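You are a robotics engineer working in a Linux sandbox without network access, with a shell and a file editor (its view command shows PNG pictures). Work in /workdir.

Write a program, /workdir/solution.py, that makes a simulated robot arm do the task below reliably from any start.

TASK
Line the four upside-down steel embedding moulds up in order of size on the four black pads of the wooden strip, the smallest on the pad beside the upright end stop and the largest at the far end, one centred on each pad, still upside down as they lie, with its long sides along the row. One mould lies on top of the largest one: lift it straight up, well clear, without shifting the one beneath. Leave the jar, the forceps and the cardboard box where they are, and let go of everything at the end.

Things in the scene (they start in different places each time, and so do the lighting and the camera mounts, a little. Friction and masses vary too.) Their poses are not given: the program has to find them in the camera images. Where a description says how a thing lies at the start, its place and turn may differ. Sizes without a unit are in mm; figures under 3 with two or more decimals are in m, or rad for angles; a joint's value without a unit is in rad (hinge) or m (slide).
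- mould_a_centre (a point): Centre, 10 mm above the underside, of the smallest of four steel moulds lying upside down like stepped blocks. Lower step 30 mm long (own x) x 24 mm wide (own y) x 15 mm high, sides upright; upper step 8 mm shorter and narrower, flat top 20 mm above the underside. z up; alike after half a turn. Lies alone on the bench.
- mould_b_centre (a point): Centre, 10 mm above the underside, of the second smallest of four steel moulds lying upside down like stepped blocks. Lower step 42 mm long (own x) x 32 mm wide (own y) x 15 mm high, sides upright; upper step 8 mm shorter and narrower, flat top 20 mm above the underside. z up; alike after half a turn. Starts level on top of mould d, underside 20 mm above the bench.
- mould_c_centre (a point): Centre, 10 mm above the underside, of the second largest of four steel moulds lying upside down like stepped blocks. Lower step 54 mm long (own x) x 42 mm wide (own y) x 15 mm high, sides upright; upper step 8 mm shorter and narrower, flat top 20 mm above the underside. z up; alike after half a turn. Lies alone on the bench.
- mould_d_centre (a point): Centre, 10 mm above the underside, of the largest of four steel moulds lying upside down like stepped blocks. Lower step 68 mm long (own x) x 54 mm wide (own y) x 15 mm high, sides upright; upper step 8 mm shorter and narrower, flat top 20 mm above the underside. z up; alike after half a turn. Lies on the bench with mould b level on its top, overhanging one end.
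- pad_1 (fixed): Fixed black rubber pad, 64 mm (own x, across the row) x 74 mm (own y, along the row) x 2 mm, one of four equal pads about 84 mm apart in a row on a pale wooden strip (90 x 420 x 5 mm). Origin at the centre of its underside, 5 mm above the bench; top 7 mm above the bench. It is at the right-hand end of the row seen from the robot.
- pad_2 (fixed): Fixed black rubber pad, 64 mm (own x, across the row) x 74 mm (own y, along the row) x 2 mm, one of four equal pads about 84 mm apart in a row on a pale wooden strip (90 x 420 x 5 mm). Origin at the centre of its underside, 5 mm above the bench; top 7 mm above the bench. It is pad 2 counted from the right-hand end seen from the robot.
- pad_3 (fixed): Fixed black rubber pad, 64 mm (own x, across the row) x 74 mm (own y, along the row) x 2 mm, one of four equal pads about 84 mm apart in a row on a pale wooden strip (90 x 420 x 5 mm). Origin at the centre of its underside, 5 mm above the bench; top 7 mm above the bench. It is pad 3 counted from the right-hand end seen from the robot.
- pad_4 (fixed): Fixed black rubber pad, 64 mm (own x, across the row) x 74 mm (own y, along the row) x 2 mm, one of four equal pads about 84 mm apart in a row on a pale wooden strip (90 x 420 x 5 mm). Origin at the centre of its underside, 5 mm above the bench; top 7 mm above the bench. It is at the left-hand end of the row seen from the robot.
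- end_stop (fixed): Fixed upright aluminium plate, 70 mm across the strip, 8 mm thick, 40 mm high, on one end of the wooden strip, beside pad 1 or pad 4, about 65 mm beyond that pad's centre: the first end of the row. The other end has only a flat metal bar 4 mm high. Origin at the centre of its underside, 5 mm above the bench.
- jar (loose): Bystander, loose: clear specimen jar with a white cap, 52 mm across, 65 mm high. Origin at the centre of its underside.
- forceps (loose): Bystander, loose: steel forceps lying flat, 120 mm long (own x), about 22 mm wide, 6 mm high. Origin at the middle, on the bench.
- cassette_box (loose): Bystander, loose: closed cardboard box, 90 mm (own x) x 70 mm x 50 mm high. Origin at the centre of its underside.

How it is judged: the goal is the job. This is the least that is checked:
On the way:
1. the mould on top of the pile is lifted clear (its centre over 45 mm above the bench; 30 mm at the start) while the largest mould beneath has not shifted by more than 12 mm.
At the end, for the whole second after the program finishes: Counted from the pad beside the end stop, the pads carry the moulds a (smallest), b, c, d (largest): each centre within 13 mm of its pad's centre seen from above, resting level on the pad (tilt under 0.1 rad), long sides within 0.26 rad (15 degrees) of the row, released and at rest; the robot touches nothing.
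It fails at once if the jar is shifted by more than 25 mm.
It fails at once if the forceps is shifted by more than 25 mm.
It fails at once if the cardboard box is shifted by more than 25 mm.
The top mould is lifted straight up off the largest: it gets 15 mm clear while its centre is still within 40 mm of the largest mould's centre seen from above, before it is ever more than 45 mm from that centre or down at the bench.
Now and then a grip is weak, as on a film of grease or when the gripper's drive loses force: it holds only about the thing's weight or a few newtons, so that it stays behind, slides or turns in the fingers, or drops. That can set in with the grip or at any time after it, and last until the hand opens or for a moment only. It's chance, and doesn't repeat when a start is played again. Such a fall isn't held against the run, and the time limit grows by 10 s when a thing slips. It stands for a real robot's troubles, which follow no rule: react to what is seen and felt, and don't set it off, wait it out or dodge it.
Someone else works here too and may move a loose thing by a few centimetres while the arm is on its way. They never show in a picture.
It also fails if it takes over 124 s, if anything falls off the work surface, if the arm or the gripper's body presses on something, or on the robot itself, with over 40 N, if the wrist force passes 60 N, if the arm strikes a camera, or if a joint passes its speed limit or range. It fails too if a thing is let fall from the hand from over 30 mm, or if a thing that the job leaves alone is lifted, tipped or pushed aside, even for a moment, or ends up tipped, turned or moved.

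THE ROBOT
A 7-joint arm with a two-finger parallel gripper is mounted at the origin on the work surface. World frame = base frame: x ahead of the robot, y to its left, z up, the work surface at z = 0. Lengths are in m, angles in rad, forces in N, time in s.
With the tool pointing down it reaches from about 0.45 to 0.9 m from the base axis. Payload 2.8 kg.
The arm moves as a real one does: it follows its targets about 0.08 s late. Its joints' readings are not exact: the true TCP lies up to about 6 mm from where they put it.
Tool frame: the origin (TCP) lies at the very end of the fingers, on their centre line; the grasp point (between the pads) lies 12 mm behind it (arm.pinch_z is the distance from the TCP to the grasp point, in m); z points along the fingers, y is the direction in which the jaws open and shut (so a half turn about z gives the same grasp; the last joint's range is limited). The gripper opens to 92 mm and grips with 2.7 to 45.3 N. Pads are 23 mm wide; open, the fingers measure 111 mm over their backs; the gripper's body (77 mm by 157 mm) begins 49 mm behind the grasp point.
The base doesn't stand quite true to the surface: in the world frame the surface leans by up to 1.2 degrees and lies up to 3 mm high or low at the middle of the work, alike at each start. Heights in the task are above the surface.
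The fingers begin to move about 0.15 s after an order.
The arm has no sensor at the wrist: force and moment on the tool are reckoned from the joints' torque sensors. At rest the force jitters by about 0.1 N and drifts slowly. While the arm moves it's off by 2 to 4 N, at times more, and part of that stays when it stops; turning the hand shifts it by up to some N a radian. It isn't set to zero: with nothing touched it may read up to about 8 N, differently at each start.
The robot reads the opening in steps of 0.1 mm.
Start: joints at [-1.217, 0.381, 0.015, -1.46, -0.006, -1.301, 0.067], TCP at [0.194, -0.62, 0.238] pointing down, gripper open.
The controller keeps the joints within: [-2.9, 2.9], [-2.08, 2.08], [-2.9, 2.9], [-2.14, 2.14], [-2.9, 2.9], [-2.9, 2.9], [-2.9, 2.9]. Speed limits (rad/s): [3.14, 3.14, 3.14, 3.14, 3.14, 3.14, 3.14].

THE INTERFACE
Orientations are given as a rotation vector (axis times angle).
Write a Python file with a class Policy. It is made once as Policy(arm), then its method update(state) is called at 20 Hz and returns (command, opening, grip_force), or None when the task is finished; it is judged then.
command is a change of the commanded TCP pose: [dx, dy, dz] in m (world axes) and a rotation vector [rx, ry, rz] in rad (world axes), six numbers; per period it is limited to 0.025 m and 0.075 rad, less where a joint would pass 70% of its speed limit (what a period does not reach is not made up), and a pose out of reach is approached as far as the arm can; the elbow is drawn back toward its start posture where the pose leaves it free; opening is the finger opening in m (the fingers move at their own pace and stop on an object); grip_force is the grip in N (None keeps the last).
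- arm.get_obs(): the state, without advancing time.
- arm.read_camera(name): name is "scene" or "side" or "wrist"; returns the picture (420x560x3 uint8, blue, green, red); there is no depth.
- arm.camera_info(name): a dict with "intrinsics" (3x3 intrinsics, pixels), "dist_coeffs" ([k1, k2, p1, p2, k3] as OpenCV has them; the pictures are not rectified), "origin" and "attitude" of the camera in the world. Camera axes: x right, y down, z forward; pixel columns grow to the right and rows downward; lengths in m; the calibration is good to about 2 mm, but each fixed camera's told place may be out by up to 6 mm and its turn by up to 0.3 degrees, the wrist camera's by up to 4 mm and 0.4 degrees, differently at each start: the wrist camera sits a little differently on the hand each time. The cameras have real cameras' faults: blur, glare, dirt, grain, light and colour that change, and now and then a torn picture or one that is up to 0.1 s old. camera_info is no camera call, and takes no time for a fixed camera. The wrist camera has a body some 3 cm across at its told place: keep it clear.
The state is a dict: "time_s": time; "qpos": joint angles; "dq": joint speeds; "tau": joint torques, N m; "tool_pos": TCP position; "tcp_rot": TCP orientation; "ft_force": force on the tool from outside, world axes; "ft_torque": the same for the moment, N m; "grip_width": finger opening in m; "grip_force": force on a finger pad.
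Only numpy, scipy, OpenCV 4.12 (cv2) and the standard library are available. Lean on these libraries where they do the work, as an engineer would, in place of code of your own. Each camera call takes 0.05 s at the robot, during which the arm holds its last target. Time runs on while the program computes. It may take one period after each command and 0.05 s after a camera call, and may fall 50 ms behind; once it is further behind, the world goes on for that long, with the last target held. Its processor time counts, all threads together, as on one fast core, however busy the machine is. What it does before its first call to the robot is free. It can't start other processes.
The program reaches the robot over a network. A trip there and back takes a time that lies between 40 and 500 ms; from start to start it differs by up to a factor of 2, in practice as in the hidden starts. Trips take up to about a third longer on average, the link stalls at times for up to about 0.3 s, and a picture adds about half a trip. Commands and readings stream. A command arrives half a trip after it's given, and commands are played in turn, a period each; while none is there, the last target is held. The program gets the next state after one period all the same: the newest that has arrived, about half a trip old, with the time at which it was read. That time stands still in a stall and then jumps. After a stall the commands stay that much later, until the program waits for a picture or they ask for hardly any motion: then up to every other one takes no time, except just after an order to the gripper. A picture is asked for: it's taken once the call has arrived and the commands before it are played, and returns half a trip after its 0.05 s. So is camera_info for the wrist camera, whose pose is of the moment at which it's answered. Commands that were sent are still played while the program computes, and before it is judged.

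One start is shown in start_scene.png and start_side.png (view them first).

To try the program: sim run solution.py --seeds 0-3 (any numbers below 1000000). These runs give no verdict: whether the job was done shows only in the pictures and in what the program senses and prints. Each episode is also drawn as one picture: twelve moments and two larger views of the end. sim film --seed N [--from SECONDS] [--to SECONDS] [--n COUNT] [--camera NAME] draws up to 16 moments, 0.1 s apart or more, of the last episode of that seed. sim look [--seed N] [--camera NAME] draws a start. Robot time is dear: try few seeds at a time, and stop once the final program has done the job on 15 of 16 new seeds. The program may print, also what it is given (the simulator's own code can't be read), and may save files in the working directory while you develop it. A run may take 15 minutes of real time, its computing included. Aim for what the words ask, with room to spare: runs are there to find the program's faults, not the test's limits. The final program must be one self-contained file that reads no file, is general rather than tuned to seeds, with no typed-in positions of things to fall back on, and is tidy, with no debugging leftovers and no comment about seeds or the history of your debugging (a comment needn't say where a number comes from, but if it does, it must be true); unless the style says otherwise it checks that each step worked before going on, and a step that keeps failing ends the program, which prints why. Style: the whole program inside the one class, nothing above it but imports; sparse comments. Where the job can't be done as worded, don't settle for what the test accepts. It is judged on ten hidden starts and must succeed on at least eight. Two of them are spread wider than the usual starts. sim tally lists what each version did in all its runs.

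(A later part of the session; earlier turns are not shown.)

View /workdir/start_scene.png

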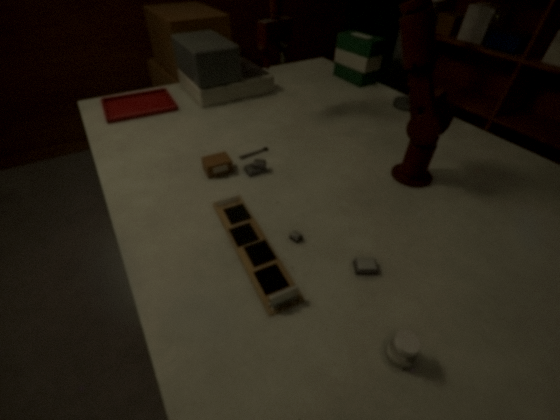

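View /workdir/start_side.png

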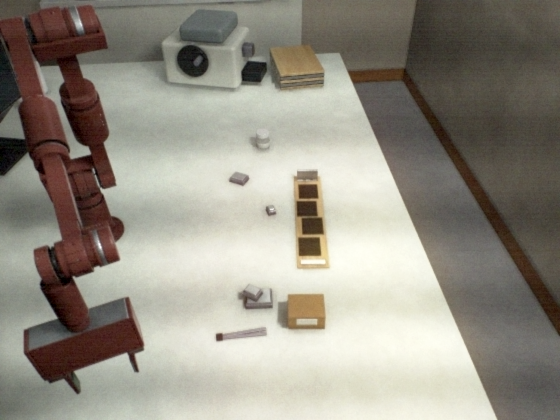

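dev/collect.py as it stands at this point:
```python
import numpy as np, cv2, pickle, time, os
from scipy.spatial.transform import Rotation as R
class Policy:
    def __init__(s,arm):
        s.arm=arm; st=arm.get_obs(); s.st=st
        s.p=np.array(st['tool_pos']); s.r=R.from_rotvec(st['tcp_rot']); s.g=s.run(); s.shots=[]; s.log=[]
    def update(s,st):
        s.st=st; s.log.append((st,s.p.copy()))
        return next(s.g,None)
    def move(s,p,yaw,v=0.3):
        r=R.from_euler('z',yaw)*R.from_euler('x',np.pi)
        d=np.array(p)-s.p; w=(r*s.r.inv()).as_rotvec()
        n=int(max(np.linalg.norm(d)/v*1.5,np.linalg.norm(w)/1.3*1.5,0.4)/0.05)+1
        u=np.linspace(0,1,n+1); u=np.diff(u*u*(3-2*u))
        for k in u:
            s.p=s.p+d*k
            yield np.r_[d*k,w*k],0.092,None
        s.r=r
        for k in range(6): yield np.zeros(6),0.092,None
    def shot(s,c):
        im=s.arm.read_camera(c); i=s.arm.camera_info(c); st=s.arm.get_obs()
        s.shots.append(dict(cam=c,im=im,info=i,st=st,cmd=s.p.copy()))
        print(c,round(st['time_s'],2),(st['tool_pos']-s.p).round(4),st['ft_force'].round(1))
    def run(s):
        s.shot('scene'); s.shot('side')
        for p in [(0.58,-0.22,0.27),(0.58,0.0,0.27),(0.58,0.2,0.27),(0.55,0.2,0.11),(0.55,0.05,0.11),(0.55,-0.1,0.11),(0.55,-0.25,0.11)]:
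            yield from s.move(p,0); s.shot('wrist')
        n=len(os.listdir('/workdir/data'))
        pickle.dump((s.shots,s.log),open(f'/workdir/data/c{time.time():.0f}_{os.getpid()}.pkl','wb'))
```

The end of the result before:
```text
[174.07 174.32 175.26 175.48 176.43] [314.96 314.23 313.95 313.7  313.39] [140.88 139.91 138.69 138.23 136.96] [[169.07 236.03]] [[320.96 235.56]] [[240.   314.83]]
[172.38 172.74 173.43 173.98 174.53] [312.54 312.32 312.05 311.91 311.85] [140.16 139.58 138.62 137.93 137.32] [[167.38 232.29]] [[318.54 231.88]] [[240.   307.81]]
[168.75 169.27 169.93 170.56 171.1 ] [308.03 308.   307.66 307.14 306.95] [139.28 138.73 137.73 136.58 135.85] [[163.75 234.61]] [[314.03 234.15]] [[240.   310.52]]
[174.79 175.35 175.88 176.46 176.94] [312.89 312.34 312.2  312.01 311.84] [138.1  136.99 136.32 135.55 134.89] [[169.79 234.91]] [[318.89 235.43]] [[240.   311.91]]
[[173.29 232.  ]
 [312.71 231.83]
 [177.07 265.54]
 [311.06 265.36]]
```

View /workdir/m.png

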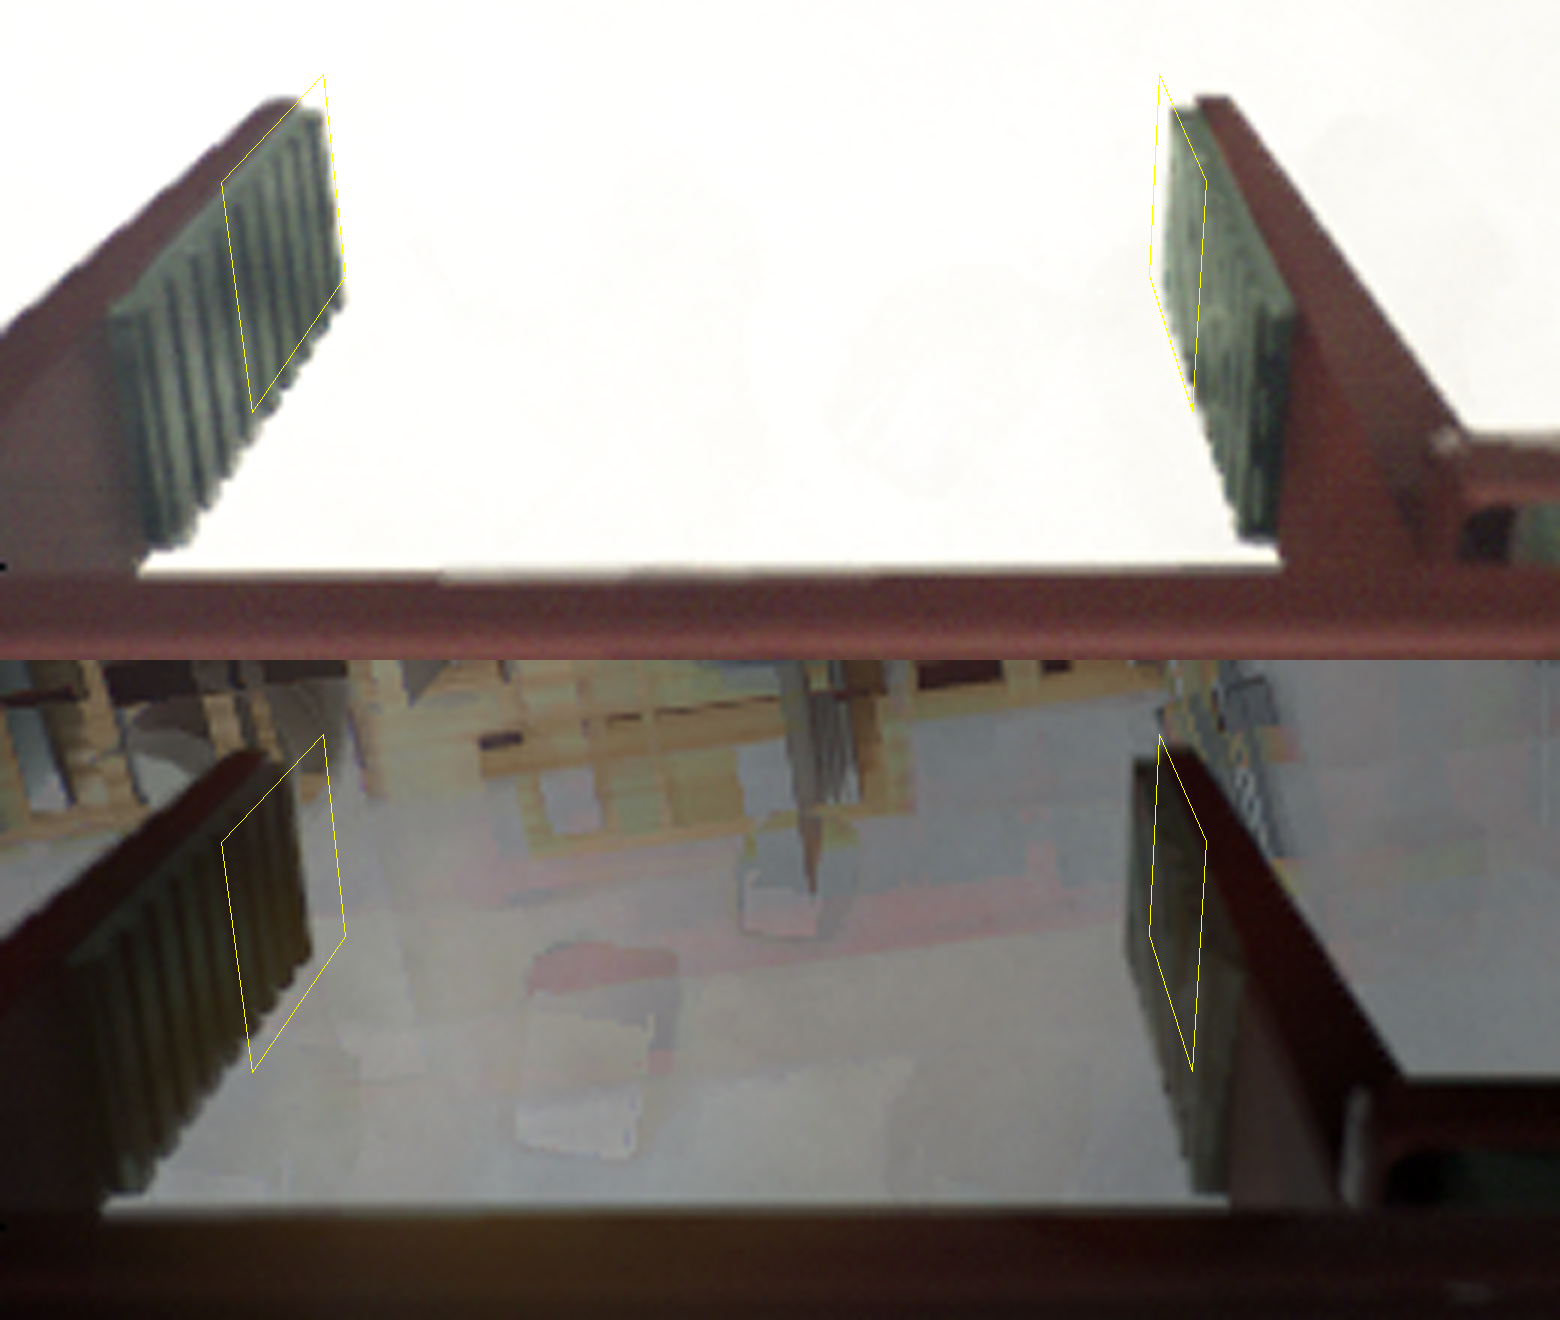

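```bash
cd /workdir; cat > dev/per.py <<'E'
import cv2
import numpy as np
from scipy.optimize import least_squares
from scipy.spatial.transform import Rotation


class Per:
    SIZES = {"a": (0.030, 0.024), "b": (0.042, 0.032), "c": (0.054, 0.042), "d": (0.068, 0.054)}
    PAD = (0.074, 0.064)
    FL, SH, TP = 0.0007, 0.0, -0.0048
    MAP_ORIGIN, MAP_CELL, MAP_SHAPE = np.array([0.25, -0.65]), 0.002, (600, 325)

    def project(self, view, points):
        q = (points - view["origin"].astype(np.float32)) @ (view["axes"] @ self.K.T).astype(np.float32)
        return q[..., :2] / q[..., 2:]

    def tool_view(self):
        return {"origin": self.mount_pos, "axes": self.mount_rot.as_matrix()}

    def hand_mask(self, opening):
        mask = np.ones((420, 560), np.float32)
        w = opening / 2
        parts = [[(x, y, z) for x in (-0.02, 0.02) for y in (-0.3, 0.3) for z in (-0.076, -0.11)]]
        for s in (-1, 1):
            parts.append([(x, s * (w + y), z) for x in (-0.012, 0.012) for y, z in ((0, 0), (0.007, 0), (0, -0.07), (0.012, -0.07))])
            parts.append([(x, s * (w + y), z) for x in (-0.013, 0.013) for y in (0, 0.04) for z in (-0.06, -0.09)])
        for part in parts:
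            outline = cv2.convexHull(self.project(self.tool_view(), np.array(part)).round().astype(np.int32))
            cv2.fillConvexPoly(mask, outline, 0)
        mask[int(self.project(self.tool_view(), np.array([0.02, 0, -0.076]))[1]):] = 0
        return cv2.erode(mask, np.ones((7, 7)), borderValue=0)

    def edge_field(self, image, blur, floor):
        g = cv2.GaussianBlur(np.log(cv2.cvtColor(image, cv2.COLOR_BGR2GRAY).astype(np.float32) + 15), (0, 0), blur)
        gx, gy = cv2.Sobel(g, -1, 1, 0, scale=1 / 8), cv2.Sobel(g, -1, 0, 1, scale=1 / 8)
        norm = np.sqrt(gx * gx + gy * gy + floor ** 2)
        return gx / norm, gy / norm

    def make_view(self, image, state):
        tool = Rotation.from_rotvec(state["tcp_rot"])
        mask = self.hand_mask(state["grip_width"])
        view = {"image": image, "mask": mask, "origin": state["tool_pos"] + tool.apply(self.mount_pos),
                "axes": (tool * self.mount_rot).as_matrix()}
        for key, blur, floor in (("coarse", 0.9, 0.025), ("fine", 0.6, 0.06)):
            gx, gy = self.edge_field(image, blur, floor)
            view[key] = cv2.merge([gx * mask, gy * mask, mask])
        return view

    def calibrate(self, images, opening):
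        gx, gy = self.edge_field(np.median(images, axis=0).astype(np.uint8), 1.0, 0.3)
        w = opening / 2
        lines = []
        for s in (-1, 1):
            line = [((0.009, s * w, 0), (-0.009, s * w, 0)), ((0.011, s * (w + 0.005), 0), (0.011, s * (w + 0.002), 0)),
                    ((-0.011, s * w, -0.002), (-0.011, s * w, -0.02))]
            lines += [l[::s] for l in line]
        lines = np.array(lines, np.float32)
        view = dict(self.tool_view(), fine=cv2.merge([gx, gy, np.ones_like(gx)]))
        shift, best = self.climb(lambda p: self.edge_scores(view, lines - p[:, None, None].astype(np.float32), "fine")[0].mean(1), self.grid(np.zeros(3), [0.006] * 3, [0.001] * 3), np.full(3, 0.001))
        self.mount_pos = self.mount_pos + shift
        return shift, best

    @staticmethod
    def grid(centre, spans, steps):
        axes = [c + np.arange(-round(s / d), round(s / d) + 1) * d for c, s, d in zip(centre, spans, steps)]
        return np.stack(np.meshgrid(*axes, indexing="ij"), -1).reshape(-1, len(axes))

    def climb(self, score, starts, sigma):
        best = starts[np.argmax(score(starts))] if len(starts) > 1 else starts[0]
        for k in range(6):
            tries = best + self.rng.normal(size=(150, len(best))) * sigma * 0.7 ** k
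            tries[0] = best
            values = score(tries)
            best = tries[np.argsort(values)[-4:]].mean(0)
        return best, float(values.max())

    def edge_scores(self, view, lines, field, samples=6):
        """Per line: how much brighter its right-hand side is (-1..1), and the share of it in sight."""
        ends = self.project(view, lines)
        start, run = ends[..., 0, :], ends[..., 1, :] - ends[..., 0, :]
        n, e = run.shape[:2]
        total = 0
        for t in (np.arange(samples) + 0.5) / samples:
            total = total + cv2.remap(view[field], (start + np.float32(t) * run).astype(np.float32), None, cv2.INTER_LINEAR)
        along = (total[..., 1] * run[..., 0] - total[..., 0] * run[..., 1]) / np.hypot(run[..., 0], run[..., 1])
        return along / samples, total[..., 2] / samples

    def outline(self, name, poses, eye):
        """The edges (pose, edge, end, xyz) that have something brighter on their right, seen from the eye."""
        signs = np.array([[(1, -1), (1, 1)], [(1, 1), (-1, 1)], [(-1, 1), (-1, -1)], [(-1, -1), (1, -1)]])
        def ring(size, grow, z):
            return np.concatenate([signs * (np.array(size) / 2 + grow), np.full((4, 2, 1), z)], -1).astype(np.float32)
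        poses = poses.astype(np.float32)
        c, s = np.cos(poses[:, 3]), np.sin(poses[:, 3])
        if name == "pad":
            local = ring(self.PAD, 0, 0)[None]
        else:
            size = self.SIZES[name]
            d = eye - poses[:, :3]
            u, v = c * d[:, 0] + s * d[:, 1], c * d[:, 1] - s * d[:, 0]
            slope = (np.stack([u, v, -u, -v], 1) - np.tile(size, 2) / 2) / d[:, 2:]
            rings = np.stack([ring(size, self.SH, 0.015), ring(size, self.FL, 0)])
            rim = rings[(slope > -0.05).astype(int), np.arange(4)]
            top = np.broadcast_to(ring(size, self.TP, 0.02)[:, ::-1], rim.shape)
            local = np.concatenate([rim, top], 1)
        c, s, p = c[:, None, None], s[:, None, None], poses[:, None, None]
        x, y, z = local[..., 0], local[..., 1], local[..., 2]
        return np.stack([p[..., 0] + c * x - s * y, p[..., 1] + s * x + c * y, p[..., 2] + z], -1)

    def score(self, name, views, poses, field="fine"):
        total, seen = 0, 0
        for view in views:
            a, b = self.edge_scores(view, self.outline(name, poses, view["origin"]), field)
            total, seen = total + a, seen + b
        return (total / np.maximum(seen, 0.7)).mean(1)

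    def sightings(self, views, point, count):
        def in_sight(view):
            px = self.project(view, point + self.grid(np.zeros(3), (0.02, 0.02, 0), (0.02, 0.02, 1)))
            return cv2.remap(view["mask"], px[None].astype(np.float32), None, cv2.INTER_NEAREST).mean() > 0.6
        return sorted(filter(in_sight, views), key=lambda v: np.linalg.norm(v["origin"] - point))[:count]

    def search(self, name, views, point, reach, free_z=0.0, step=0.003):
        poses = self.grid(np.r_[point, 0], (reach, reach, 0, np.pi / 2), (step, step, 1, np.pi / 18))
        values = self.score(name, views, poses, "coarse")
        fits = []
        for _ in range(3):
            start = poses[np.argmax(values)]
            values[(np.linalg.norm(poses[:, :2] - start[:2], axis=1) < 0.007) & (abs(np.sin(poses[:, 3] - start[3])) < 0.3)] = -1
            fits.append(self.climb(lambda p: self.score(name, views, p), start[None], np.array([0.0015, 0.0015, free_z, 0.06])))
        return max(fits, key=lambda f: f[1])

    def ortho(self, view, image, z):
        to_world = np.array([[self.MAP_CELL, 0, self.MAP_ORIGIN[0]], [0, self.MAP_CELL, self.MAP_ORIGIN[1]], [0, 0, z]])
        to_world[:, 2] -= view["origin"]
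        warp = lambda im: cv2.warpPerspective(im, self.K @ view["axes"].T @ to_world, self.MAP_SHAPE[::-1], flags=cv2.INTER_LINEAR | cv2.WARP_INVERSE_MAP)
        return np.where(warp(view["mask"]) > 0.99, warp(image), np.nan)

    def find_strip(self, views):
        layers = []
        for view in views:
            g = np.log(cv2.cvtColor(view["image"], cv2.COLOR_BGR2GRAY).astype(np.float32) + 15)
            layers.append(self.ortho(view, g - np.median(g[view["mask"] > 0]), 0.007))
        seen = np.isfinite(layers).sum(0)
        plan = (np.nansum(layers, 0) / np.maximum(seen, 1)).astype(np.float32)
        plan = cv2.resize(plan, None, fx=0.5, fy=0.5, interpolation=cv2.INTER_AREA)
        cell = 2 * self.MAP_CELL
        u, v = np.meshgrid(*[np.arange(-50, 51) * cell] * 2)
        best = (-np.inf,)
        for yaw in np.arange(0, np.pi, 0.05):
            along, across = abs(u * np.cos(yaw) + v * np.sin(yaw)), abs(v * np.cos(yaw) - u * np.sin(yaw))
            inner = (along < 0.163) & (across < 0.032)
            border = (along < 0.185) & (across < 0.05) & ~inner
            response = cv2.filter2D(plan, -1, (border / border.sum() - inner / inner.sum()).astype(np.float32), borderType=cv2.BORDER_CONSTANT)
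            _, value, _, at = cv2.minMaxLoc(response)
            best = max(best, (value, yaw, at))
        value, yaw, at = best
        centre = self.MAP_ORIGIN + (np.array(at) + 0.25) * cell
        pads = []
        for k in np.arange(4) - 1.5:
            guess = np.r_[centre + k * 0.084 * np.array([np.cos(yaw), np.sin(yaw)]), 0.007, yaw]
            near = self.sightings(views, guess[:3], 5)
            starts = self.grid(guess, (0.014, 0.014, 0.008, 0), (0.002, 0.002, 0.004, 1))
            pads.append(self.climb(lambda p: self.score("pad", near, p), starts, np.array([0.0015, 0.0015, 0.003, 0.03])))
        self.plan = plan
        return value, pads
E
cat > dev/t1.py <<'E'
import sys,glob,pickle,time; sys.path.insert(0,'dev')
from per import *
np.set_printoptions(precision=1,suppress=True,linewidth=170)
def load(f):
    S,_=pickle.load(open(f,'rb')); S=[s for s in S if s['cam']=='wrist']
    P=Per(); P.rng=np.random.default_rng(0)
    i,st=S[1]['info'],S[1]['st'];Rt=Rotation.from_rotvec(st['tcp_rot'])
    P.K=i['intrinsics'];P.mount_pos=Rt.inv().apply(i['origin']-st['tool_pos']);P.mount_rot=Rt.inv()*Rotation.from_rotvec(i['attitude'])
    sh,b=P.calibrate([s['im'] for s in S],st['grip_width']); print('cal',sh*1e3,round(b,2))
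    return P,[P.make_view(s['im'],s['st']) for s in S]
if __name__=='__main__':
  for f in sorted(glob.glob('data/c*')):
    P,V=load(f)
    t=time.process_time();v,pads=P.find_strip(V[:3]);print(v,time.process_time()-t)
    for p,s in pads:
        near=P.sightings(V[3:],p[:3],5)
        q,s2=P.climb(lambda p:P.score('pad',near,p),p[None],np.array([.0015,.0015,.003,.03]))
        print(p*[1e3,1e3,1e3,57.3],round(s,2),q*[1e3,1e3,1e3,57.3],round(s2,2), [ (P.climb(lambda p:P.score('pad',[w],p),q[None],np.array([.0015,.0015,0,.01]))[0]-q)[:2]*1e3 for w in P.sightings(V,p[:3],7)])
  cv2.imwrite('m.png',(V[0]['image']*(0.5+0.5*V[0]['mask'][...,None])).astype(np.uint8))
E
python3 dev/t1.py | sed 's/array//g'
```

View /workdir/m.png

```text
cal [ 0.6 -1.   3.7] 0.58
0.7790963053703308 0.1960556899999999
[ 629.1 -167.5    3.3   81.9] 0.98 [ 630.3 -166.7    4.9   81.3] 0.97 [([0.4, 0.1]), ([0.6, 0.6]), ([-0.7, -0.6]), ([-1.7, -0.8]), ([-1.2, -0.9]), ([-0.1,  1.1])]
[637.6 -84.3   4.1  81.6] 0.97 [638.4 -83.9   6.7  81.4] 0.88 [([0.3, 0.6]), ([-0.6,  0.3]), ([ 0.1, -0.1]), ([0.1, 3.6]), ([-1. , -0.4]), ([-1.5, -1.2]), ([0.1, 1.7])]
[654.3  -8.    3.7  81.2] 0.98 [654.9  -8.2   4.2  81.4] 0.94 [([-0.1, -1.2]), ([0.5, 0.6]), ([0.3, 0.2]), ([-0.8, -0.6]), ([0.3, 0.4]), ([-1.2,  0. ])]
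[667.7  78.5   5.   81.3] 0.98 [668.3  78.6   5.7  81.2] 0.97 [([-0.2, -0.7]), ([-0.1,  0.6]), ([0.1, 0.2]), ([-0.8, -0.5]), ([-0. ,  0.5]), ([-1.2, -0.7])]
cal [-1.9  0.2  3.8] 0.55
0.9459269046783447 0.20458189000000004
[ 664.  -189.3    3.7   90.8] 0.99 [ 665.1 -187.7    4.8   91.1] 0.97 [([0.5, 0.4]), ([0.7, 0.5]), ([-0.8, -0.8]), ([-1.5, -1.6]), ([-1.3, -1.5]), ([-0.7, -0.5])]
[ 672.8 -107.7    4.4   91.3] 0.99 [ 673.7 -106.4    5.8   91. ] 0.98 [([0.4, 0.5]), ([-0.6, -0.6]), ([ 0.5, -0. ]), ([-1.1, -1.2]), ([-1.2, -1.7]), ([-0.5, -0.4])]
[666.6 -20.    4.2  90.8] 0.99 [667.5 -18.8   5.3  91. ] 0.98 [([-0.6, -0.9]), ([0.3, 0.3]), ([-0.3,  0.6]), ([ 0.2, -0.7]), ([-1.1, -1.3]), ([-0.6, -0.7]), ([-1.2, -1.6])]
[662.8  64.8   4.3  90.8] 0.99 [663.6  65.4   6.1  90.6] 0.98 [([-0.4, -0.7]), ([-0.2,  0.6]), ([0.3, 0. ]), ([-1. , -1.2]), ([-0.5, -0.4]), ([-1. , -2.2])]
cal [0.4 2.9 2.6] 0.55
0.8737645149230957 0.19438543000000008
[526.5 -34.9   5.9  97.2] 0.99 [527.1 -34.7   5.7  97.5] 0.85 [([-0.4, -0.4]), ([0.6, 1.4]), ([-0.2,  0.1]), ([-0. , -0.6]), ([-0.6, -0.3]), ([-1.1, -0.2]), ([-0.2, -0.4])]
[520.   46.    6.4  97.4] 0.99 [520.9  46.6   7.2  97.2] 0.98 [([-0.2, -0.5]), ([-0.1,  0.2]), ([ 1.1, -0.2]), ([-0.4, -0.7]), ([-0.1, -0.2]), ([-0.9, -1.5])]
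[505.2 135.    6.5  97.3] 0.99 [506.6 133.9   8.7  97.2] 0.98 [([-0.7,  0.5]), ([ 0.4, -0.1]), ([-0.4,  1.3]), ([-0.8,  0.2]), ([-1. , -1.6])]
[491.2 215.4   5.7  97. ] 0.98 [491.3 215.5   7.   96.9] 0.96 [([0.1, 0.5]), ([ 0.5, -0. ]), ([ 0.4, -0.1]), ([0.7, 0.4]), ([-0.8, -2.8])]
cal [ 1.7 -0.2  1.1] 0.6
0.7619782090187073 0.1978535800000003
[640.2 -58.8   4.7  82.3] 0.98 [640.7 -56.6   6.5  82.3] 0.95 [([0.7, 0.7]), ([-0.7, -0.4]), ([ 1.2, -0.4]), ([-0.7, -0.1]), ([-0.9, -1.6]), ([-0.2, -3. ]), ([-0.8, -1.5])]
[646.   24.8   4.4  82.4] 0.98 [646.4  26.7   6.5  82.4] 0.97 [([-0.2, -0.4]), ([0.7, 0.3]), ([-0.7,  0. ]), ([-0.6, -1.4]), ([-0.5, -1.4]), ([ 0.4, -3.8])]
[659.8 108.6   2.9  82. ] 0.98 [660.1 109.7   5.5  82.3] 0.98 [([-0.5,  0.2]), ([-0.1, -0. ]), ([ 0.3, -0.6]), ([-0.6, -1.1]), ([-0.2, -1.4]), ([ 0. , -3.8])]
[679.5 191.2   4.3  82.2] 0.97 [679.6 192.2   5.5  81.9] 0.96 [([-0.3,  0.7]), ([0., 0.]), ([-0.3, -0.9]), ([-0.1, -1.7])]
```

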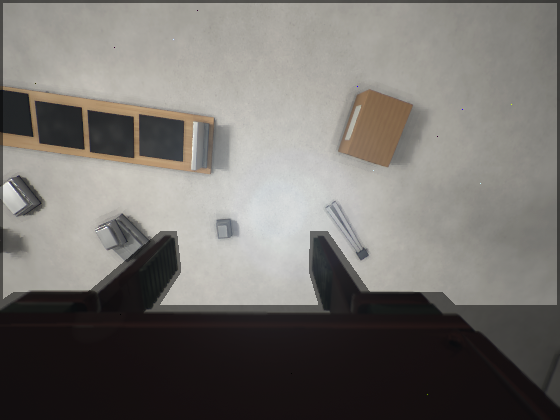

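```bash
cd /workdir; cat >> dev/per.py <<'E'

    def cells(self, points):
        return (np.asarray(points)[..., :2] - self.MAP_ORIGIN) / self.MAP_CELL

    def corners(self, pose, size):
        c, s = np.cos(pose[3]), np.sin(pose[3])
        return pose[:2] + np.array([(1, 1), (-1, 1), (-1, -1), (1, -1)]) * np.array(size) / 2 @ np.array([[c, s], [-s, c]])

    def clutter(self, views):
        layers = []
        for view in views:
            g = cv2.GaussianBlur(np.log(cv2.cvtColor(cv2.medianBlur(view["image"],3), cv2.COLOR_BGR2GRAY).astype(np.float32) + 15), (0, 0), 0.6)
            busy = np.minimum(cv2.morphologyEx(g, cv2.MORPH_GRADIENT, np.ones((3, 3))), 0.3)
            layers.append(self.ortho(view, cv2.blur(busy, (5, 5)), 0.012))
        return np.nansum(layers, 0) / np.maximum(np.isfinite(layers).sum(0), 1)
E
cat > dev/t2.py <<'E'
from t1 import *
T=[]
for f in sorted(glob.glob('data/c*')):
    P,V=load(f)
    c=P.clutter(V[:3]); T.append(cv2.applyColorMap(np.clip(c/0.25*255,0,255).astype(np.uint8),cv2.COLORMAP_JET))
    v,pads=P.find_strip(V[:3]); pads=np.array([p for p,s in pads])
    yaw=pads[:,3].mean(); mid=pads.mean(0)
    m=(cv2.blur(c,(5,5))>0.055).astype(np.uint8)
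    cv2.fillConvexPoly(m,P.cells(P.corners(mid,(0.44,0.11))).round().astype(np.int32),0)
    n,lab,st,cen=cv2.connectedComponentsWithStats(m)
    for k in range(1,n):
        if st[k,4]<40: continue
        xy=P.MAP_ORIGIN+cen[k]*P.MAP_CELL
        near=P.sightings(V[:3],np.r_[xy,0],3)
        if not near: continue
        t=time.process_time()
        print((xy*1e3).round(),st[k,4],len(near),end=' | ')
        for nm,z in (('a',0),('b',0),('b',.02),('c',0),('d',0)):
            p,s=P.search(nm,near,np.r_[xy,z-.002],0.027)
            print(nm,'%.2f'%s,(p*[1e3,1e3,1e3,57.3]).round().astype(int),end=' ')
        print('%.2f'%(time.process_time()-t))
cv2.imwrite('m.png',np.hstack(T))
E
python3 dev/t2.py
```

View /workdir/m.png

```text
cal [ 0.6 -1.   3.7] 0.58
[ 365. -497.] 296 2 | a 0.08 [ 343 -470   -2   72] b 0.07 [ 338 -493   -2   78] b 0.07 [ 345 -517   18   -7] c 0.06 [ 334 -480   -2   79] d 0.05 [ 386 -526   -2  -91] 0.16
[ 584. -474.] 223 2 | a 0.13 [ 574 -474   -2    0] b 0.12 [ 591 -479   -2   -3] b 0.11 [ 555 -453   18   -5] c 0.12 [ 585 -483   -2   -4] d 0.11 [ 584 -497   -2  -93] 0.16
[ 595. -380.] 1416 2 | a 0.32 [ 624 -379   -2  -87] b 0.30 [ 615 -376   -2    0] b 0.24 [ 615 -368   18   -4] c 0.29 [ 608 -382   -2   -3] d 0.31 [ 601 -388   -2   -3] 0.16
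[ 419. -329.] 1565 2 | a 0.24 [ 434 -354   -2  -81] b 0.20 [ 388 -323   -2  -67] b 0.22 [ 443 -354   18   59] c 0.19 [ 388 -330   -2  -59] d 0.16 [ 394 -352   -2  -32] 0.17
[ 616. -270.] 228 3 | a 0.22 [ 637 -241   -2   -2] b 0.17 [ 631 -237   -2   -2] b 0.14 [ 642 -254   18  -91] c 0.14 [ 625 -242   -2    8] d 0.10 [ 642 -293   -2  -73] 0.24
[ 461. -122.] 630 2 | a 0.55 [ 456 -122   -2  -30] b 0.41 [ 451 -128   -2   58] b 0.23 [ 458 -127   18  -30] c 0.26 [ 444 -131   -2   58] d 0.20 [ 435 -133   -2   57] 0.16
[368. -83.] 186 3 | a 0.06 [ 344 -110   -2   77] b 0.06 [ 336 -109   -2  -12] b 0.05 [ 355 -108   18   78] c 0.05 [ 334 -113   -2  -94] d 0.04 [331 -88  -2  84] 0.23
[469.  95.] 1467 2 | a 0.39 [481  92  -2  29] b 0.32 [473  93  -2  28] b 0.31 [478  87  18  16] c 0.32 [465  95  -2  16] d 0.33 [455  99  -2  23] 0.15
[582. 149.] 748 3 | a 0.39 [580 151  -2  -5] b 0.40 [580 160  -2  85] b 0.36 [575 157  18  -4] c 0.42 [573 167  -2 -94] d 0.37 [562 167  -2  -2] 0.22
[367. 209.] 119 2 | a 0.07 [343 182  -2 -83] b 0.07 [339 184  -2 -84] b 0.07 [348 192  18   6] c 0.07 [334 232  -2 -85] d 0.03 [332 234  -2  78] 0.16
[443. 387.] 1837 1 | a 0.32 [459 381  -2 -66] b 0.31 [453 371  -2  28] b 0.29 [442 403  18 -58] c 0.24 [446 376  -2 -38] d 0.25 [439 390  -2 -62] 0.08
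[366. 423.] 215 1 | a 0.17 [378 425  -2  38] b 0.15 [379 415  -2  42] b 0.13 [350 417  18 -83] c 0.12 [394 404  -2 -37] d 0.23 [395 444  -2   0] 0.09
cal [-1.9  0.2  3.8] 0.55
[ 374. -494.] 265 2 | a 0.09 [ 352 -487   -2   77] b 0.09 [ 348 -491   -2  -94] b 0.09 [ 362 -468   18   87] c 0.08 [ 342 -496   -2  -94] d 0.04 [ 344 -500   -2 -102] 0.15
[ 656. -439.] 2135 2 | a 0.29 [ 627 -420   -2   84] b 0.29 [ 676 -412   -2    5] b 0.19 [ 634 -409   18   82] c 0.25 [ 643 -420   -2    1] d 0.26 [ 650 -425   -2    0] 0.16
[ 422. -378.] 1543 1 | a 0.29 [ 441 -399   -2   -4] b 0.26 [ 430 -400   -2   -9] b 0.25 [ 443 -383   18  -14] c 0.25 [ 426 -405   -2  -17] d 0.25 [ 416 -407   -2  -14] 0.09
[ 375. -272.] 133 3 | a 0.06 [ 350 -301   -2  -13] b 0.05 [ 343 -296   -2   -7] b 0.06 [ 360 -289   18  -92] c 0.05 [ 341 -247   -2  -86] d 0.03 [ 343 -271   -2   74] 0.23
[ 542. -246.] 2254 3 | a 0.48 [ 568 -226   -2  -77] b 0.52 [ 561 -228   -2   11] b 0.62 [ 532 -250   18   29] c 0.58 [ 563 -239   -2  -78] d 0.60 [ 549 -242   -2   12] 0.24
[378. -78.] 176 3 | a 0.09 [ 353 -109   -2  -86] b 0.07 [ 350 -102   -2   86] b 0.07 [ 359 -108   18   -7] c 0.07 [345 -99  -2 -95] d 0.05 [344 -64  -2  76] 0.24
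[545.  45.] 1232 3 | a 0.46 [558  43  -2  10] b 0.61 [556  52  -2 -81] b 0.28 [560  48  18 -83] c 0.76 [544  50  -2   7] d 0.45 [543  62  -2 -84] 0.23
[492. 187.] 917 3 | a 0.46 [496 186  -2   5] b 0.24 [490 181  -2   2] b 0.27 [503 176  18 -82] c 0.20 [483 190  -2  14] d 0.17 [481 204  -2 -78] 0.23
[667. 160.] 85 3 | a 0.23 [690 135  -2 -89] b 0.30 [640 133  -2   3] b 0.16 [649 137  18   0] c 0.23 [645 139  -2   3] d 0.20 [645 152  -2 -87] 0.22
[378. 195.] 63 2 | a 0.09 [355 214  -2 -86] b 0.08 [351 194  -2 -87] b 0.08 [360 208  18   4] c 0.07 [346 198  -2 -87] d 0.04 [388 165  -2 -47] 0.15
[524. 310.] 1795 2 | a 0.32 [546 307  -2  73] b 0.27 [533 310  -2 -32] b 0.24 [533 329  18  75] c 0.26 [538 317  -2  28] d 0.23 [537 328  -2 -80] 0.16
[378. 420.] 216 1 | a 0.13 [352 415  -2 -82] b 0.13 [348 393  -2 -83] b 0.13 [362 399  18 -84] c 0.13 [343 416  -2 -85] d 0.13 [400 394  -2  90] 0.09
cal [0.4 2.9 2.6] 0.55
[ 369. -481.] 288 2 | a 0.09 [ 347 -477   -2   75] b 0.08 [ 342 -463   -2  -86] b 0.08 [ 352 -455   18   -6] c 0.08 [ 337 -470   -2   90] d 0.05 [ 397 -457   -2   -1] 0.16
[ 575. -440.] 2465 2 | a 0.32 [ 599 -412   -2  -71] b 0.33 [ 588 -416   -2   16] b 0.19 [ 572 -412   18   21] c 0.33 [ 588 -421   -2   24] d 0.34 [ 592 -434   -2  -70] 0.17
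[ 469. -342.] 1450 2 | a 0.24 [ 443 -364   -2  -31] b 0.20 [ 491 -362   -2  -72] b 0.26 [ 450 -353   18   23] c 0.27 [ 500 -348   -2   19] d 0.25 [ 498 -366   -2   21] 0.17
[ 577. -260.] 2186 3 | a 0.41 [ 548 -246   -2    0] b 0.44 [ 581 -248   -2    4] b 0.55 [ 585 -262   18    4] c 0.44 [ 554 -260   -2  -87] d 0.56 [ 568 -260   -2    4] 0.23
[ 370. -249.] 141 3 | a 0.07 [ 341 -252   -2    0] b 0.06 [ 337 -258   -2   10] b 0.06 [ 356 -224   18   84] c 0.05 [ 338 -233   -2   86] d 0.03 [ 390 -221   -2   67] 0.23
[570.  -8.] 697 3 | a 0.26 [567 -33  -2 -83] b 0.19 [553   8  -2  11] b 0.20 [556  -3  18   7] c 0.19 [555  -7  -2 -83] d 0.22 [552 -32  -2 -81] 0.23
[372. -56.] 219 3 | a 0.07 [348 -33  -2  -6] b 0.07 [340 -29  -2  -5] b 0.07 [356 -37  18   1] c 0.05 [342 -43  -2 -88] d 0.05 [401 -27  -2  77] 0.23
[438.  11.] 617 2 | a 0.60 [430  13  -2 -98] b 0.43 [421  14  -2  -8] b 0.31 [445  14  18 -99] c 0.28 [415   9  -2  -8] d 0.22 [408   3  -2  -4] 0.15
[384. 262.] 1411 2 | a 0.43 [389 271  -2  82] b 0.51 [386 280  -2  79] b 0.48 [ 399  274   18 -100] c 0.50 [375 282  -2 -11] d 0.38 [369 286  -2  -8] 0.17
[493. 378.] 2068 2 | a 0.40 [476 402  -2  39] b 0.30 [491 371  -2  56] b 0.36 [482 391  18 -60] c 0.26 [483 377  -2 -37] d 0.21 [486 391  -2 -88] 0.15
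[371. 422.] 382 1 | a 0.15 [347 423  -2 -72] b 0.14 [341 430  -2 -83] b 0.14 [356 448  18 -83] c 0.13 [337 444  -2 -83] d 0.05 [397 419  -2  39] 0.09
cal [ 1.7 -0.2  1.1] 0.6
[ 651. -407.] 1981 2 | a 0.28 [ 625 -379   -2   83] b 0.27 [ 635 -376   -2  -14] b 0.16 [ 627 -400   18  -21] c 0.29 [ 632 -388   -2   76] d 0.31 [ 645 -391   -2  -14] 0.17
[ 484. -382.] 1289 2 | a 0.18 [ 504 -387   -2  -56] b 0.20 [ 515 -380   -2   38] b 0.16 [ 476 -396   18   43] c 0.20 [ 516 -386   -2   37] d 0.20 [ 516 -393   -2   36] 0.17
[ 490. -157.] 697 3 | a 0.62 [ 487 -157   -2    4] b 0.33 [ 488 -165   -2  -86] b 0.24 [ 496 -152   18  -89] c 0.25 [ 481 -171   -2  -89] d 0.20 [ 468 -172   -2    2] 0.25
[ 624. -162.] 422 3 | a 0.27 [ 650 -134   -2   -9] b 0.17 [ 613 -152   -2   -7] b 0.16 [ 642 -158   18  -95] c 0.15 [ 621 -139   -2   -7] d 0.18 [ 626 -146   -2   -7] 0.26
[474.  27.] 1991 3 | a 0.43 [460   6  -2 -46] b 0.36 [459  13  -2 -48] b 0.53 [485  40  18  19] c 0.44 [459  21  -2 -49] d 0.47 [470  30  -2  40] 0.26
[372. 192.] 186 2 | a 0.09 [345 213  -2   6] b 0.08 [345 185  -2 -85] b 0.08 [359 199  18 -89] c 0.08 [340 191  -2 -85] d 0.02 [373 180  -2 -73] 0.17
[548. 199.] 1288 3 | a 0.40 [536 196  -2 -59] b 0.46 [536 204  -2 -59] b 0.32 [559 213  18 -61] c 0.58 [546 210  -2  32] d 0.40 [540 220  -2 -58] 0.24
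[468. 273.] 1805 2 | a 0.30 [473 274  -2 -20] b 0.26 [477 281  -2  68] b 0.30 [468 297  18  81] c 0.24 [475 289  -2  66] d 0.19 [469 294  -2 -73] 0.16
[370. 403.] 380 1 | a 0.14 [346 420  -2 -73] b 0.13 [341 418  -2 -83] b 0.13 [351 430  18  10] c 0.13 [336 416  -2 -84] d 0.10 [393 424  -2 -90] 0.09
```

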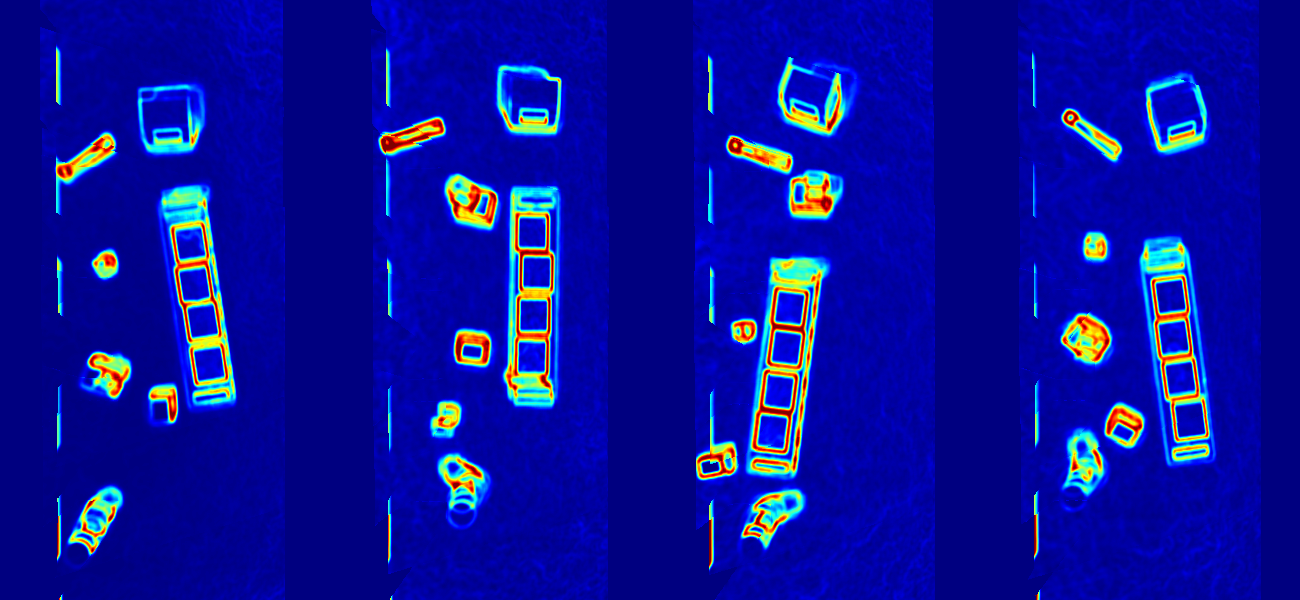

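```bash
cd /workdir; cat > dev/collect.py <<'E'
import sys; sys.path.insert(0,'/workdir/dev')
import numpy as np, cv2, pickle, time, os
from scipy.spatial.transform import Rotation as R
E
cat dev/per.py >> dev/collect.py; cat >> dev/collect.py <<'E'
class Policy(Per):
    def __init__(s,arm):
        s.arm=arm; st=arm.get_obs(); s.st=st; s.rng=np.random.default_rng(0)
        i=arm.camera_info('wrist'); Rt=R.from_rotvec(st['tcp_rot'])
        s.K=i['intrinsics'];s.mount_pos=Rt.inv().apply(i['origin']-st['tool_pos']);s.mount_rot=Rt.inv()*R.from_rotvec(i['attitude'])
        s.p=np.array(st['tool_pos']); s.r=R.from_rotvec(st['tcp_rot']); s.g=s.run(); s.shots=[]; s.log=[]; s.w=0.092
    def update(s,st):
        s.st=st; s.log.append((st,s.p.copy()))
        return next(s.g,None)
    def move(s,p,yaw,v=0.4):
        r=R.from_euler('z',yaw)*R.from_euler('x',np.pi)
        d=np.array(p)-s.p; w=(r*s.r.inv()).as_rotvec()
        n=int(max(np.linalg.norm(d)/v*1.5,np.linalg.norm(w)/1.3*1.5,0.5)/0.05)+1
        u=np.linspace(0,1,n+1); u=np.diff(u*u*(3-2*u))
        for k in u:
            s.p=s.p+d*k
            yield np.r_[d*k,w*k],s.w,None
        s.r=r
        for k in range(6): yield np.zeros(6),s.w,None
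    def shot(s,tag):
        im=s.arm.read_camera('wrist'); st=s.arm.get_obs(); i=s.arm.camera_info('wrist')
        s.shots.append(dict(cam='wrist',im=im,info=i,st=st,cmd=s.p.copy(),tag=tag))
    def run(s):
        for r,a,z in [(0.60,-0.55,.28),(0.47,-0.45,.28),(0.47,0,.28),(0.47,0.5,.28),(0.6,0.35,.28),(0.6,-0.08,.28)]:
            yield from s.move((r*np.cos(a),r*np.sin(a),z),a*0.7); s.shot('survey')
        sh,_=s.calibrate([x['im'] for x in s.shots],s.st['grip_width']); print('cal',sh.round(4), s.st['time_s'])
        V=[s.make_view(x['im'],x['st']) for x in s.shots]
        c=s.clutter(V); v,pads=s.find_strip(V); pads=np.array([p for p,_ in pads]); mid=pads.mean(0); print(pads.round(4))
        m=(cv2.blur(c,(5,5))>0.055).astype(np.uint8)
        cv2.fillConvexPoly(m,s.cells(s.corners(mid,(0.44,0.11))).round().astype(np.int32),0)
        n,lab,st,cen=cv2.connectedComponentsWithStats(m)
        B=[]
        for k in range(1,n):
            if st[k,4]<300: continue
            xy=s.MAP_ORIGIN+cen[k]*s.MAP_CELL
            near=s.sightings(V,np.r_[xy,0],3)
            if near: B.append([s.search(nm,near,np.r_[xy,z-.001],0.027) for nm,z in (('a',0),('b',.02),('c',0),('d',0))])
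        from scipy.optimize import linear_sum_assignment as lsa
        S=np.array([[b[0][1],(b[1][1]+b[3][1]),b[2][1]] for b in B]).T; print(S.round(2))
        for j,k in zip(*lsa(-S)):
            p=B[k][j][0]; print(j,p.round(3))
            rad=np.arctan2(p[1],p[0]); yaw=rad+(p[3]-rad+np.pi/2)%np.pi-np.pi/2
            e=np.array([np.cos(yaw),np.sin(yaw),0]); p=np.r_[p[:2],p[2]]
            s.w=0.092
            yield from s.move(p+[0,0,.13]-0.04*e,yaw); s.shot(('close',j))
            yield from s.move(p+[0,0,.09],yaw); s.shot(('close',j))
            yield from s.move(p+[0,0,.13],yaw)
        yaw=mid[3]-np.pi/2
        for k in (0,3):
            s.w=0.03
            p=pads[k,:3]
            yield from s.move(p+[0,0,.12],yaw); s.shot(('pad',k))
            yield from s.move(p+[0,0,.05],yaw); s.shot(('pad',k))
            yield from s.move(p+[0,0,.011],yaw)
            f0=s.st['ft_force'][2]; out=[]
            for i in range(60):
                s.p=s.p+[0,0,-.0004]; yield np.array([0,0,-.0004,0,0,0]),s.w,None
                out.append((round((s.st['tool_pos'][2]-p[2])*1e3,1),round(s.st['ft_force'][2]-f0,1)))
                if out[-1][1]>7: break
            for i in range(5): yield np.zeros(6),s.w,None
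            print('touch',k,[tuple(map(float,o)) for o in out[-8:]],'end %.1f cmd %.1f F %.1f'%((s.st['tool_pos'][2]-p[2])*1e3,(s.p[2]-p[2])*1e3,s.st['ft_force'][2]-f0))
            s.shots[-1]['touch']=s.st['tool_pos']
            yield from s.move(p+[0,0,.12],yaw)
        pickle.dump((s.shots,s.log),open(f'/workdir/data/d{time.time():.0f}_{os.getpid()}.pkl','wb'))
E
sim run dev/collect.py --seeds 4-7
```

```text
seed 4: ran (36.83 s, 1.69 s of it while the program computed)
  peaks (forces smoothed over 0.04 s; joint_speed as a share of its limit): {'wrist_N': 19.4, 'joint_speed': 0.56}
  printed:
    cal [-0.002   0.0002 -0.001 ] 8.75
    [[ 6.4270e-01 -9.8800e-02  9.0000e-04  1.4425e+00]
     [ 6.5850e-01 -1.4300e-02  4.1000e-03  1.4418e+00]
     [ 6.6310e-01  7.2100e-02  3.7000e-03  1.4413e+00]
     [ 6.8250e-01  1.5610e-01  3.8000e-03  1.4515e+00]]
    [[0.25 0.19 0.15 0.53 0.45 0.69 0.1  0.24]
     [0.45 0.37 0.26 1.31 0.75 0.52 0.13 0.38]
     [0.26 0.18 0.13 0.67 0.69 0.24 0.08 0.21]]
    0 [ 4.460e-01  6.400e-02 -1.000e-03 -1.403e+00]
    1 [ 0.55  -0.25   0.019  0.42 ]
    2 [ 5.29e-01  1.40e-02 -1.00e-03 -1.61e+00]
    touch 0 [(8.6, -1.7), (8.4, -1.6), (8.2, -0.7), (7.8, 0.2), (7.3, 1.1), (7.3, 2.6), (7.2, 5.8), (7.1, 8.3)] end 7.0 cmd 2.6 F 15.9
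    touch 3 [(7.2, 0.5), (6.9, 0.4), (6.5, 1.6), (6.5, 2.3), (6.5, 3.7), (6.4, 4.8), (6.4, 6.7), (6.4, 7.7)] end 6.3 cmd 1.8 F 10.2
seed 5: ran (35.18 s, 1.64 s of it while the program computed)
  peaks (forces smoothed over 0.04 s; joint_speed as a share of its limit): {'wrist_N': 10.65, 'joint_speed': 0.57}
  printed:
    cal [-0.0042 -0.0007  0.0006] 8.375
    [[ 0.6551 -0.157   0.0019  1.4926]
     [ 0.6619 -0.0678  0.0018  1.4961]
     [ 0.6744  0.0149  0.0033  1.4942]
     [ 0.6801  0.0958  0.0019  1.5027]]
    [[0.23 0.2  0.53 0.33 0.58 0.23 0.1 ]
     [0.39 0.43 1.33 0.62 0.44 0.44 0.14]
     [0.23 0.15 0.65 0.65 0.23 0.2  0.09]]
    0 [ 0.409  0.229 -0.001  0.842]
    1 [ 0.479 -0.208  0.019 -1.364]
    2 [ 5.620e-01  9.700e-02 -1.000e-03 -1.059e+00]
    touch 0 [(6.8, 0.6), (6.5, 0.1), (6.1, -0.1), (5.8, 1.1), (5.7, 3.0), (5.6, 4.5), (5.6, 6.5), (5.5, 8.1)] end 5.5 cmd 1.4 F 10.3
    touch 3 [(8.7, -0.7), (8.3, 0.0), (7.9, 0.6), (7.8, 3.1), (7.8, 4.3), (7.7, 5.7), (7.7, 7.0), (7.7, 8.1)] end 7.6 cmd 3.4 F 9.4
seed 6: ran (33.58 s, 1.62 s of it while the program computed)
  peaks (forces smoothed over 0.04 s; joint_speed as a share of its limit): {'wrist_N': 18.06, 'joint_speed': 0.37}
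  printed:
    cal [-0.0013 -0.0009  0.0049] 8.65
    [[ 6.8550e-01 -7.5300e-02  1.2000e-03  1.5286e+00]
     [ 6.8490e-01  5.3000e-03  3.2000e-03  1.5244e+00]
     [ 6.7770e-01  9.5600e-02  4.2000e-03  1.5280e+00]
     [ 6.8220e-01  1.7620e-01  1.4000e-03  1.5407e+00]]
    [[0.21 0.12 0.77 0.33 0.35 0.23]
     [0.39 0.25 0.51 0.85 0.69 0.4 ]
     [0.22 0.11 0.24 0.39 0.55 0.21]]
    0 [ 0.534 -0.124 -0.001 -0.688]
    1 [0.585 0.062 0.019 0.426]
    2 [ 4.610e-01  9.700e-02 -1.000e-03  1.061e+00]
    touch 0 [(8.3, 1.9), (8.1, 1.8), (7.7, 1.6), (7.2, 0.6), (7.0, 2.3), (6.9, 4.4), (6.9, 6.4), (6.8, 8.3)] end 6.7 cmd 2.2 F 15.2
    touch 3 [(9.4, -0.1), (9.2, 1.6), (9.1, 3.2), (9.1, 3.0), (9.1, 3.0), (9.0, 6.1), (9.0, 6.2), (9.0, 7.2)] end 8.9 cmd 3.8 F 11.6
seed 7: ran (33.07 s, 1.99 s of it while the program computed)
  peaks (forces smoothed over 0.04 s; joint_speed as a share of its limit): {'wrist_N': 9.29, 'joint_speed': 0.55}
  printed:
    cal [-0.0009  0.0014  0.0024] 8.2917
    [[ 0.6551 -0.1496  0.0021  1.4776]
     [ 0.6698 -0.0696  0.0023  1.4783]
     [ 0.6689  0.0146  0.0039  1.4874]
     [ 0.6881  0.1006  0.0028  1.4893]]
    [[0.26 0.14 0.14 0.23 0.78 0.46 0.43 0.2  0.09]
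     [0.45 0.33 0.25 0.26 0.45 0.73 1.16 0.38 0.14]
     [0.23 0.19 0.13 0.21 0.25 0.78 0.49 0.21 0.08]]
    0 [ 0.539 -0.188 -0.001  0.825]
    1 [0.497 0.078 0.019 0.722]
    2 [ 0.412 -0.083 -0.001  0.596]
    touch 0 [(7.4, 2.6), (7.0, 2.0), (6.6, 2.2), (6.3, 2.8), (5.9, 3.3), (5.7, 3.9), (5.6, 6.4), (5.6, 8.0)] end 5.5 cmd 2.2 F 10.3
    touch 3 [(7.9, 1.0), (7.5, 0.5), (7.1, 0.2), (6.9, 1.8), (6.9, 3.4), (6.8, 4.7), (6.8, 5.9), (6.8, 7.2)] end 6.7 cmd 2.6 F 9.3
seed 4 drawn, picture: /workdir/pics/film_9_4.png
seed 5 drawn, picture: /workdir/pics/film_9_5.png
seed 6 drawn, picture: /workdir/pics/film_9_6.png
seed 7 drawn, picture: /workdir/pics/film_9_7.png
4 run
```

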